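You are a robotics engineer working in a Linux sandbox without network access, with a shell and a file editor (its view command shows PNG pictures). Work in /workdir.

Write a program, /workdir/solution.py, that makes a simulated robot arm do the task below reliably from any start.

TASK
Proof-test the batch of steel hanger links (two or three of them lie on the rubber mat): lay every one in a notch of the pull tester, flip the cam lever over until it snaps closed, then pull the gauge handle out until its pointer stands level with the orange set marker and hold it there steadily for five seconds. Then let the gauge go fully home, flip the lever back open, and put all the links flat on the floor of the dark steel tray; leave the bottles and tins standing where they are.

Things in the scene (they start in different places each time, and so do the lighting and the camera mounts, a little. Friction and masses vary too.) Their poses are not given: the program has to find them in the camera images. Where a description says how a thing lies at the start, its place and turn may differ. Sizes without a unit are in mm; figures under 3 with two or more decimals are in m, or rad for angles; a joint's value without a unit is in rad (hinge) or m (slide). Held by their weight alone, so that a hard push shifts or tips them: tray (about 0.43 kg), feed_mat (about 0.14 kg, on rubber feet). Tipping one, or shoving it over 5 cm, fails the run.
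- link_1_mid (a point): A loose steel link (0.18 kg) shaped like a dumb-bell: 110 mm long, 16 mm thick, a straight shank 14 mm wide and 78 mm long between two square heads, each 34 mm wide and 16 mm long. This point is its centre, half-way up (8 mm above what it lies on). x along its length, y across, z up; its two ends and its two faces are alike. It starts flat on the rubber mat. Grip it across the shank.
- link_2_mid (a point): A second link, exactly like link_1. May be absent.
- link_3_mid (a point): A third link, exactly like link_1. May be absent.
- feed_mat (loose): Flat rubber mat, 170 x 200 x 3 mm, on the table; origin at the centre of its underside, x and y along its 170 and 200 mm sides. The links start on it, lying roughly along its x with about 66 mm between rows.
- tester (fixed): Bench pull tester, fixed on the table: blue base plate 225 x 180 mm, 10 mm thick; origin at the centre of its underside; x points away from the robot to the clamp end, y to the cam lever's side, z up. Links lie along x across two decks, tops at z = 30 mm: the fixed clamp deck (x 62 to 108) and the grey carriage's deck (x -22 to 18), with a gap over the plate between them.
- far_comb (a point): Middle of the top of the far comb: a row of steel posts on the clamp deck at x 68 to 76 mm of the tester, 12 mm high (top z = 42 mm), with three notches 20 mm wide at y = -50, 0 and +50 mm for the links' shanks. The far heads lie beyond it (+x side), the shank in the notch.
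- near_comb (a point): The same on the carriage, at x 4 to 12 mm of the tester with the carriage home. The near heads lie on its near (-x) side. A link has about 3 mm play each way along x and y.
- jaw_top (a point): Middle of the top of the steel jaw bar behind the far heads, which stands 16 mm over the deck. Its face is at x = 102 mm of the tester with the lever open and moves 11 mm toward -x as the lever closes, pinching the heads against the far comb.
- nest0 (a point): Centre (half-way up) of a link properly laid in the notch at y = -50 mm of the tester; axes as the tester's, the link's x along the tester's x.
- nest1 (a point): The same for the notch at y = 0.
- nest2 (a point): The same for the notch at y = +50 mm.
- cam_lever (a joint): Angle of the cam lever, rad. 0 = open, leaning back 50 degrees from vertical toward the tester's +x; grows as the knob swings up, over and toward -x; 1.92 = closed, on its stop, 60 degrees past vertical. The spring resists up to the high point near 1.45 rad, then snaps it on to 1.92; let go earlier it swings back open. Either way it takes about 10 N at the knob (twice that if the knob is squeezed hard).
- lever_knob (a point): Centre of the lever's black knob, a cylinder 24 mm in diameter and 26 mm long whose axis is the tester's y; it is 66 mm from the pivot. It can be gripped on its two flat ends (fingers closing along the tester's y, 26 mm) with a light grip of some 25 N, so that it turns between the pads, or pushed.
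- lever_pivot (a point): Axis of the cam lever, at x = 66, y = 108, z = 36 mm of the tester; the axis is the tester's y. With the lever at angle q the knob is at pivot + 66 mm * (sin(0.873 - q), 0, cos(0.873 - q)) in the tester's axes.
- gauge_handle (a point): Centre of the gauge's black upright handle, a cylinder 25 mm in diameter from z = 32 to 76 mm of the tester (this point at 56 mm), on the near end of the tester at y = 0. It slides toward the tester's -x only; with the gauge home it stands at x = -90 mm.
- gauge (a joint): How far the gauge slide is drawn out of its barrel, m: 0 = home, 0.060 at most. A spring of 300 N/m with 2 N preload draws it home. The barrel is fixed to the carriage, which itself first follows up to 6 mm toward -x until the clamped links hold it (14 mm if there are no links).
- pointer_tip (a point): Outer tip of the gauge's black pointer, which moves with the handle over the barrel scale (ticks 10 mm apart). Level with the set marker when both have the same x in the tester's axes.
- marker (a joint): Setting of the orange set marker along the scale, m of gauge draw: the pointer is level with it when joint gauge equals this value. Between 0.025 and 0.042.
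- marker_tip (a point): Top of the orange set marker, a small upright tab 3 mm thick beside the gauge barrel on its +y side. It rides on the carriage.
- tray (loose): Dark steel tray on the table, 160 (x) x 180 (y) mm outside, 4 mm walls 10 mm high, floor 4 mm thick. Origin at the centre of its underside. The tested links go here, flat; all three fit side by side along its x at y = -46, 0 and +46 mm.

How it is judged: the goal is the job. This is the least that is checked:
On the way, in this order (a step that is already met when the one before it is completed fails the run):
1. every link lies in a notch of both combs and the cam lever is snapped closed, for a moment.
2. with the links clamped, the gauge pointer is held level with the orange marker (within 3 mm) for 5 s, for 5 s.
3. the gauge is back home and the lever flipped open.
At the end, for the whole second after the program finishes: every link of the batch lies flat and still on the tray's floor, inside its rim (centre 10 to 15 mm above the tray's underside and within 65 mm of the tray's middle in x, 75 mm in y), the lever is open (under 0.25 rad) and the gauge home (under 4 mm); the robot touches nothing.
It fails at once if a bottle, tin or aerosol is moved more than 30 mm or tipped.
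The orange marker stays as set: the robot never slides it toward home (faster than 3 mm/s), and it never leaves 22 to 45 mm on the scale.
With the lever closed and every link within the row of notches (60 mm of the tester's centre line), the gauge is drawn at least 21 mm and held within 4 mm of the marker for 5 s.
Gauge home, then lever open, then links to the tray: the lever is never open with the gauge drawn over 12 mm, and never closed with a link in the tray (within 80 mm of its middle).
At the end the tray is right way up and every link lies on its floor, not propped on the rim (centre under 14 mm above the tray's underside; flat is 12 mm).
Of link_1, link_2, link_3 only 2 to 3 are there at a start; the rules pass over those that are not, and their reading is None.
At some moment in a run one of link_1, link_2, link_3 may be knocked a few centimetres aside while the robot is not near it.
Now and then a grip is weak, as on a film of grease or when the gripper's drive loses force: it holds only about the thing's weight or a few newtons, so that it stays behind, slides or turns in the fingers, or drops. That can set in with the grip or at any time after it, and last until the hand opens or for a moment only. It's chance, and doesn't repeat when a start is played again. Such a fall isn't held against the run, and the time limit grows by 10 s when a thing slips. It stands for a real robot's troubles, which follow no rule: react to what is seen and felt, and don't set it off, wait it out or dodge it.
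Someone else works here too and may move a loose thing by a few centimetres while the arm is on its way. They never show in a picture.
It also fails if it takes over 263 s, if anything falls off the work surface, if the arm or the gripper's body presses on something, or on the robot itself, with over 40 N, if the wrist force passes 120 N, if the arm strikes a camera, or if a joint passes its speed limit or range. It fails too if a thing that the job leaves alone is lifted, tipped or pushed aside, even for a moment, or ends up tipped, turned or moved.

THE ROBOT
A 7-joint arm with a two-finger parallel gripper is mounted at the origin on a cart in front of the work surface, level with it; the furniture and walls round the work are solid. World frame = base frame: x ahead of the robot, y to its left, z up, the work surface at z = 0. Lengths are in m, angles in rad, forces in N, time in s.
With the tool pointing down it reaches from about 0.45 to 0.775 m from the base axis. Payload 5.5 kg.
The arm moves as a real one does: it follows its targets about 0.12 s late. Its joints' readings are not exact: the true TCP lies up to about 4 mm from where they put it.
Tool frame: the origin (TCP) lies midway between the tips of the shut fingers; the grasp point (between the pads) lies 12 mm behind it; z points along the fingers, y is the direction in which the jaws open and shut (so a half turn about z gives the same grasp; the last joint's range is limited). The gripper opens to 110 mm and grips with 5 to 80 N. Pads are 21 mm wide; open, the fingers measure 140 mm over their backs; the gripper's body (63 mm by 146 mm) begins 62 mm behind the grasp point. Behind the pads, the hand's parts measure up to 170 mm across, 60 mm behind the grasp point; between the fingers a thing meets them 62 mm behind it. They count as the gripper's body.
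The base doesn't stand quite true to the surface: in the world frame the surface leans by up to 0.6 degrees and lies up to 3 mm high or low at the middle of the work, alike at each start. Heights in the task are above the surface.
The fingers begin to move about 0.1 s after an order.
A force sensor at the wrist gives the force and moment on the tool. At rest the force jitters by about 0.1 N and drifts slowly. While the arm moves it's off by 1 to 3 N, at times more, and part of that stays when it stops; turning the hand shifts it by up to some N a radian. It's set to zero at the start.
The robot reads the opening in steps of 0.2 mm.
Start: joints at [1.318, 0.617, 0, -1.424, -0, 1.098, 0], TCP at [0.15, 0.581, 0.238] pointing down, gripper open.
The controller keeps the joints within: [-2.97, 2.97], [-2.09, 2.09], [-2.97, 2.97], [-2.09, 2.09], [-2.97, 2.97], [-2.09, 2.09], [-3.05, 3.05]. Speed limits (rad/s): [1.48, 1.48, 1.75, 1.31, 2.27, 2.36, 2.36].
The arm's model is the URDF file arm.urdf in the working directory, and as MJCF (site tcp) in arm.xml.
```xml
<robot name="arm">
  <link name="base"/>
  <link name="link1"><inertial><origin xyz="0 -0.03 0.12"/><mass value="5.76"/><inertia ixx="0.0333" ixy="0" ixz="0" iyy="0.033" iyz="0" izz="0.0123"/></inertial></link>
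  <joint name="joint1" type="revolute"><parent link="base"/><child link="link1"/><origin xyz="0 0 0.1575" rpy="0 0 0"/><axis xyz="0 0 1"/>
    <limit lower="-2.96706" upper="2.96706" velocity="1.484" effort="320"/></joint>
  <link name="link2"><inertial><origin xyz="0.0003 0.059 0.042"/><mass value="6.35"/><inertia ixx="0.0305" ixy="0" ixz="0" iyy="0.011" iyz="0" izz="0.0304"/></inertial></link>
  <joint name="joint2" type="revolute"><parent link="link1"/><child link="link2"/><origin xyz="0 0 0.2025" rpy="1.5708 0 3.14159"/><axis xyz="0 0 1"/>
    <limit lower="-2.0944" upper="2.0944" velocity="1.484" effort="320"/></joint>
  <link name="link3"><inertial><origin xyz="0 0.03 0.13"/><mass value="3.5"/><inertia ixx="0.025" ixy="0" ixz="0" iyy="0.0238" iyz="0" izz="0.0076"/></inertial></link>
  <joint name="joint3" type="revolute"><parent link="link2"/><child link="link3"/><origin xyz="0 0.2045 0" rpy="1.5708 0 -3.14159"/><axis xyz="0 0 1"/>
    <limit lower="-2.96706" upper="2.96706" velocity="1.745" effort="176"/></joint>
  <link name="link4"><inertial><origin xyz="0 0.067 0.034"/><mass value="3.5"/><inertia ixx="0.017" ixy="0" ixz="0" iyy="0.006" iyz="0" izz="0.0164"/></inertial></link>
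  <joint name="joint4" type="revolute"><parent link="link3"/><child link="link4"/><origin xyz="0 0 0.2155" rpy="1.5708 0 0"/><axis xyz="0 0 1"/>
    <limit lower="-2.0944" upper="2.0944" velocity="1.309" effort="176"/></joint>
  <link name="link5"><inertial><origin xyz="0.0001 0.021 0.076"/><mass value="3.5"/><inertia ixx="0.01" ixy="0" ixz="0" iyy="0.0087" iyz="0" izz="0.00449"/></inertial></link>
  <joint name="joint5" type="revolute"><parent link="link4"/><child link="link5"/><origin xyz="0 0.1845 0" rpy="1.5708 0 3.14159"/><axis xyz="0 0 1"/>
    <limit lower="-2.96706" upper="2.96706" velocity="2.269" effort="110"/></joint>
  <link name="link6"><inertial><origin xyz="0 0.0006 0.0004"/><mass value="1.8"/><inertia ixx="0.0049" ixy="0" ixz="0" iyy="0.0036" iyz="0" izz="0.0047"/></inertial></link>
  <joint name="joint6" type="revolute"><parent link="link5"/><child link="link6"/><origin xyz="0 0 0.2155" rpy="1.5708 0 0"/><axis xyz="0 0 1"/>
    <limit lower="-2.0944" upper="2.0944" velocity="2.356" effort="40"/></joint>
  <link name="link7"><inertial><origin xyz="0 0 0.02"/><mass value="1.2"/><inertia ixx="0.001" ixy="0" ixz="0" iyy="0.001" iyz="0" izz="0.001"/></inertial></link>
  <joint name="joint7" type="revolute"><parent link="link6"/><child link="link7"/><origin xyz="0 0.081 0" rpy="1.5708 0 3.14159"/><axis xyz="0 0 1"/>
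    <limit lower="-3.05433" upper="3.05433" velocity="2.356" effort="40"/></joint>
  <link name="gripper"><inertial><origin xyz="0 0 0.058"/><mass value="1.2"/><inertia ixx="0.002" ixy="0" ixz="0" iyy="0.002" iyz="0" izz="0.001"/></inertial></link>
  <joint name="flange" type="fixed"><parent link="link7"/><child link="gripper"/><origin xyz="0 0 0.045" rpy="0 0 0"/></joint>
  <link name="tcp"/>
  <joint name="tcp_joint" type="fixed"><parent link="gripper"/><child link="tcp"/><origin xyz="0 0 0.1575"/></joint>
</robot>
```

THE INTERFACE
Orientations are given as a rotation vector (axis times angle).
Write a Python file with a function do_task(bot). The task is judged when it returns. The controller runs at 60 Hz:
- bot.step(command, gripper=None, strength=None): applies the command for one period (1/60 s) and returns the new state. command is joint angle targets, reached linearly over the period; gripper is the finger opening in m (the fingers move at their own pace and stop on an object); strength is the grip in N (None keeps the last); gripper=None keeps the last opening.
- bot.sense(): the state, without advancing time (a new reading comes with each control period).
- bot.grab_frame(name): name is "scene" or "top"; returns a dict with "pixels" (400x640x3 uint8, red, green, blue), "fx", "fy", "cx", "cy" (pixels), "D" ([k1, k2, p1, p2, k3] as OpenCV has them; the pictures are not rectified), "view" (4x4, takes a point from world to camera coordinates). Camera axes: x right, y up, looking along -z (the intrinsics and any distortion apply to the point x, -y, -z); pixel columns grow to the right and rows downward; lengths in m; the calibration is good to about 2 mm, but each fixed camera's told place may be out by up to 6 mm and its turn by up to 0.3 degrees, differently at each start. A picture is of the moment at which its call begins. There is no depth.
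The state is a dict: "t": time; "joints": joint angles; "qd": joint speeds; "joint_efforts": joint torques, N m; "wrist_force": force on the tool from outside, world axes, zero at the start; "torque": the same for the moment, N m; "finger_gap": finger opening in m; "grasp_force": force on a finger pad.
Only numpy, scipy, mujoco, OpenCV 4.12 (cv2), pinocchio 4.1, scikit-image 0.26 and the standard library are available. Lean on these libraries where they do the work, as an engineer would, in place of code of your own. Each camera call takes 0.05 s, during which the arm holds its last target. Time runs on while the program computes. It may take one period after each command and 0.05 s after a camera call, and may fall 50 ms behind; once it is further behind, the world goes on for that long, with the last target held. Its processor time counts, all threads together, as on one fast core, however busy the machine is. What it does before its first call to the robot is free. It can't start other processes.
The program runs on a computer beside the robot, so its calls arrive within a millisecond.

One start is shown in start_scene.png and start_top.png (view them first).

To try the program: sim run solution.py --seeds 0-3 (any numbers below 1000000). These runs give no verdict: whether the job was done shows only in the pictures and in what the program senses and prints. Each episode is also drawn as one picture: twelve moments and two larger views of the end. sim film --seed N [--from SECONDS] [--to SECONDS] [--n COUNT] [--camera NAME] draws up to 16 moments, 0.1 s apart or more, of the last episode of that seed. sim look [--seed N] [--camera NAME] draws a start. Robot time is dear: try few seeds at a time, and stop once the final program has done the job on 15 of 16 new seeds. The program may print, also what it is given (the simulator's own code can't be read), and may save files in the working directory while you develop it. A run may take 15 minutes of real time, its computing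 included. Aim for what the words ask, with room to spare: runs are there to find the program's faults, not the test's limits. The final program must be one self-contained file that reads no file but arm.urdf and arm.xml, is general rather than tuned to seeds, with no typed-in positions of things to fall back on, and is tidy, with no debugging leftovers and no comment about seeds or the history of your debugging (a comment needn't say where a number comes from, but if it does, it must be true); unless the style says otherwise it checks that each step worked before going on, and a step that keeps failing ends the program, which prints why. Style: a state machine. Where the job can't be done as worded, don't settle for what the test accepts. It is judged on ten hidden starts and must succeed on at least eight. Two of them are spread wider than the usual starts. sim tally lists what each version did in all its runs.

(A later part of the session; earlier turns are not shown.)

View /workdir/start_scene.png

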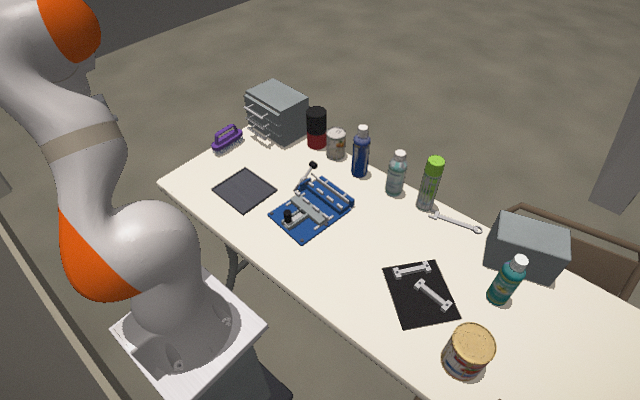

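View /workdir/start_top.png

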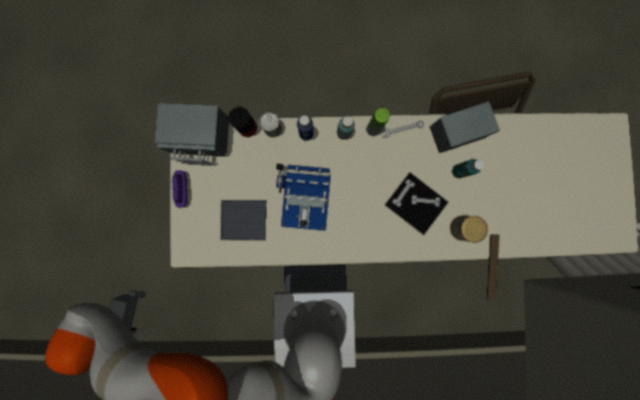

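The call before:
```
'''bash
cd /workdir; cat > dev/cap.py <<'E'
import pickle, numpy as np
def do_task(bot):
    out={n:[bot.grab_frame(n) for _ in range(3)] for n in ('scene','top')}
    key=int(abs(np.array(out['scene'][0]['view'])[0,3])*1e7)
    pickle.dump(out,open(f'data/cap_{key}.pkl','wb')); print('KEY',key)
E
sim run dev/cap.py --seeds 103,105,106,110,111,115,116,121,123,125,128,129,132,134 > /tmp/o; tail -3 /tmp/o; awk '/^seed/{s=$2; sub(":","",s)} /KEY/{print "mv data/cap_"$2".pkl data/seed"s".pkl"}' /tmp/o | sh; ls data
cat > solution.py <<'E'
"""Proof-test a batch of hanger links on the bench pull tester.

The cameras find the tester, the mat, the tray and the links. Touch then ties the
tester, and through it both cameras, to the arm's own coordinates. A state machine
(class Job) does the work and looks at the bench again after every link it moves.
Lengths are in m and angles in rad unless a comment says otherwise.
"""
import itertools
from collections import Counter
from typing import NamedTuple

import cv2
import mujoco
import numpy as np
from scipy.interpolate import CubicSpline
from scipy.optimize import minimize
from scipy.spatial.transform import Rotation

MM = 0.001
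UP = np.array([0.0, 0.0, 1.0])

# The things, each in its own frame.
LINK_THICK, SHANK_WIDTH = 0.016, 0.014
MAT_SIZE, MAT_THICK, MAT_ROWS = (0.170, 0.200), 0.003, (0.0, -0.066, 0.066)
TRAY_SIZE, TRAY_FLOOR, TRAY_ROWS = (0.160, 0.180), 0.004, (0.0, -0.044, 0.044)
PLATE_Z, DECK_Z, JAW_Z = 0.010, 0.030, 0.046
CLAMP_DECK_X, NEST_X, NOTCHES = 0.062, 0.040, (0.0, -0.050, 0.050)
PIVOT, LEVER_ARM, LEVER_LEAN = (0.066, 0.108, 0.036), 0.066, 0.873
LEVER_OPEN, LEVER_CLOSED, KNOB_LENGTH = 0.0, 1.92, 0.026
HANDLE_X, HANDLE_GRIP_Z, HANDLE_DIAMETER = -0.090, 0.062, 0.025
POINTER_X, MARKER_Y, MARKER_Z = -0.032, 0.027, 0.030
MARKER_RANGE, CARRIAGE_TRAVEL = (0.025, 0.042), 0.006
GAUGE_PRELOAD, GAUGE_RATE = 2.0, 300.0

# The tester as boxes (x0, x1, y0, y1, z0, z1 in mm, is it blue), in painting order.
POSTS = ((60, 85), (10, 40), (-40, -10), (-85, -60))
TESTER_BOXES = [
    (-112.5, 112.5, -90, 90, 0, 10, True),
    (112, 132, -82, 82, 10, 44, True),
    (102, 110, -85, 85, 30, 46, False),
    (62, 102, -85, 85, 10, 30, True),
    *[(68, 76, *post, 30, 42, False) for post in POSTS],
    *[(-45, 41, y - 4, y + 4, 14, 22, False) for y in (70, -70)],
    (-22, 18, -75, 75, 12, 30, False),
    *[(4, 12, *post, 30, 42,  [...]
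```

View /workdir/pics/z1.png

```text
  printed:
    KEY 3761147
14 run
exp1.pkl
pp.npy
pp2.npy
seed0.pkl
seed1.pkl
seed10.pkl
seed103.pkl
seed105.pkl
seed106.pkl
seed11.pkl
seed110.pkl
seed111.pkl
seed115.pkl
seed116.pkl
seed12.pkl
seed121.pkl
seed123.pkl
seed125.pkl
seed128.pkl
seed129.pkl
seed13.pkl
seed132.pkl
seed134.pkl
seed2.pkl
seed3.pkl
seed4.pkl
seed5.pkl
seed6.pkl
seed7.pkl
seed8.pkl
seed9.pkl
0 2 [ 0.5881 -0.0826 -0.1504] [-2.9  0.2  0.6] 42.0 [0.92, 0.91, 0.3, 0.16, 0.3, 0.35, 0.91, 0.92, 0.05] 2.53
1 3 [0.5649 0.1257 0.1362] [ 8.5 -4.7  4.7] 34.9 [0.92, 0.92, 0.3, 0.16, 0.3, 0.34, 0.91, 0.91, 0.91] 2.55
2 3 [ 0.5626  0.0029 -0.1218] [-6.5  5.6  1.4] 35.0 [0.92, 0.9, 0.29, 0.13, 0.29, 0.32, 0.92, 0.91, 0.9] 2.36
3 3 [ 0.6078 -0.0871  0.0263] [1.4 6.1 5.8] 35.1 [0.95, 0.93, 0.3, 0.17, 0.3, 0.34, 0.9, 0.9, 0.89] 2.32
4 2 [ 0.5276  0.0644 -0.1258] [2.  1.2 7.6] 34.1 [0.91, 0.9, 0.29, 0.17, 0.29, 0.33, 0.91, 0.92, 0.17] 2.26
5 3 [ 0.5891 -0.0481 -0.0638] [3.9 1.2 4.4] 30.7 [0.9, 0.93, 0.3, 0.18, 0.3, 0.34, 0.93, 0.91, 0.9] 2.25
6 3 [ 0.5244 -0.1177 -0.0352] [5.3 7.3 1.4] 28.4 [0.88, 0.92, 0.32, 0.16, 0.32, 0.34, 0.92, 0.92, 0.92] 2.27
7 3 [ 0.5423  0.137  -0.0803] [-2.6  1.1 -3.4] 40.9 [0.94, 0.88, 0.3, 0.16, 0.3, 0.35, 0.91, 0.9, 0.89] 2.27
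8 2 [0.5376 0.0052 0.088 ] [9.4 2.2 3.9] 33.9 [0.93, 0.95, 0.31, 0.17, 0.31, 0.34, 0.92, 0.92, 0.05] 2.36
9 3 [0.6035 0.0069 0.0781] [-4.8  5.8  5.3] 36.4 [0.92, 0.92, 0.3, 0.17, 0.3, 0.33, 0.91, 0.91, 0.9] 2.32
10 3 [ 0.5586 -0.0478 -0.1086] [ 6.6  3.3 -1.9] 35.7 [0.89, 0.94, 0.3, 0.17, 0.3, 0.34, 0.9, 0.91, 0.91] 2.67
11 3 [ 0.5089 -0.1129 -0.139 ] [ 1.8 -0.6  4.3] 39.1 [0.91, 0.91, 0.3, 0.18, 0.3, 0.33, 0.94, 0.93, 0.91] 2.38
12 3 [ 0.5276  0.0955 -0.0985] [ 1.5 -6.   4.6] 40.0 [0.93, 0.8, 0.29, 0.17, 0.29, 0.34, 0.93, 0.9, 0.91] 2.28
13 3 [ 0.5689  0.0644 -0.0722] [-2.3  0.3  2.7] 37.4 [0.9, 0.91, 0.32, 0.16, 0.32, 0.34, 0.93, 0.91, 0.91] 2.29
103 2 [ 0.5671 -0.1466  0.1085] [ -2.2 -17.6   1.5] 28.3 [0.94, 0.95, 0.3, 0.18, 0.3, 0.34, 0.91, 0.88, 0.07] 2.4
105 2 [0.521  0.1184 0.0008] [-3.8 -5.7  6.6] 38.5 [0.92, 0.89, 0.29, 0.14, 0.29, 0.34, 0.91, 0.91, 0.08] 2.35
106 2 [ 0.5501 -0.0422 -0.0103] [6.3 7.3 4.3] 37.8 [0.89, 0.93, 0.29, 0.19, 0.29, 0.31, 0.9, 0.87, 0.12] 2.9
110 3 [ 5.447e-01  2.860e-02 -1.000e-04] [12.3  0.3  0.6] 37.0 [0.93, 0.91, 0.28, 0.15, 0.28, 0.31, 0.9, 0.9, 0.9] 2.61
111 3 [ 0.547  -0.1507  0.0443] [1.5 5.4 5.3] 31.8 [0.91, 0.98, 0.29, 0.2, 0.29, 0.28, 0.92, 0.91, 0.91] 2.37
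115 2 [ 0.5525 -0.0042  0.0968] [ 6.6 -2.5  5.9] 27.3 [0.86, 0.9, 0.29, 0.15, 0.29, 0.34, 0.9, 0.91, 0.08] 2.34
116 2 [0.5165 0.1232 0.1351] [ 1.  -2.5  7.5] 31.3 [0.92, 0.92, 0.3, 0.16, 0.3, 0.34, 0.92, 0.9, 0.06] 2.44
121 3 [0.5562 0.0265 0.0227] [4.7 8.6 4.3] 37.0 [0.86, 0.91, 0.3, 0.15, 0.3, 0.34, 0.91, 0.9, 0.9] 2.76
123 2 [ 0.5466 -0.0292 -0.0919] [-2.1 -4.5 -4. ] 38.4 [0.91, 0.91, 0.29, 0.16, 0.29, 0.27, 0.91, 0.89, 0.29] 2.34
125 2 [ 0.5594  0.0839 -0.0912] [5.7 0.1 4.8] 39.5 [0.94, 0.9, 0.31, 0.14, 0.31, 0.34, 0.91, 0.88, 0.08] 2.43
128 2 [ 0.5797  0.0173 -0.0249] [ 1.3  1.3 -2.3] 36.6 [0.9, 0.9, 0.29, 0.17, 0.29, 0.34, 0.92, 0.91, 0.11] 2.94
129 3 [ 0.5194 -0.0048  0.1215] [ 2.9 -0.5  3.4] 27.1 [0.9, 0.92, 0.29, 0.16, 0.29, 0.32, 0.91, 0.9, 0.89] 2.45
132 2 [ 0.6073 -0.0293  0.114 ] [-0.6  5.  -2.8] 36.0 [0.94, 0.95, 0.29, 0.17, 0.29, 0.32, 0.91, 0.89, 0.08] 2.36
134 2 [ 0.5766 -0.0506  0.0842] [-3.4  3.4  0.9] 41.7 [0.96, 0.91, 0.28, 0.17, 0.28, 0.34, 0.89, 0.88, 0.26] 2.52
```

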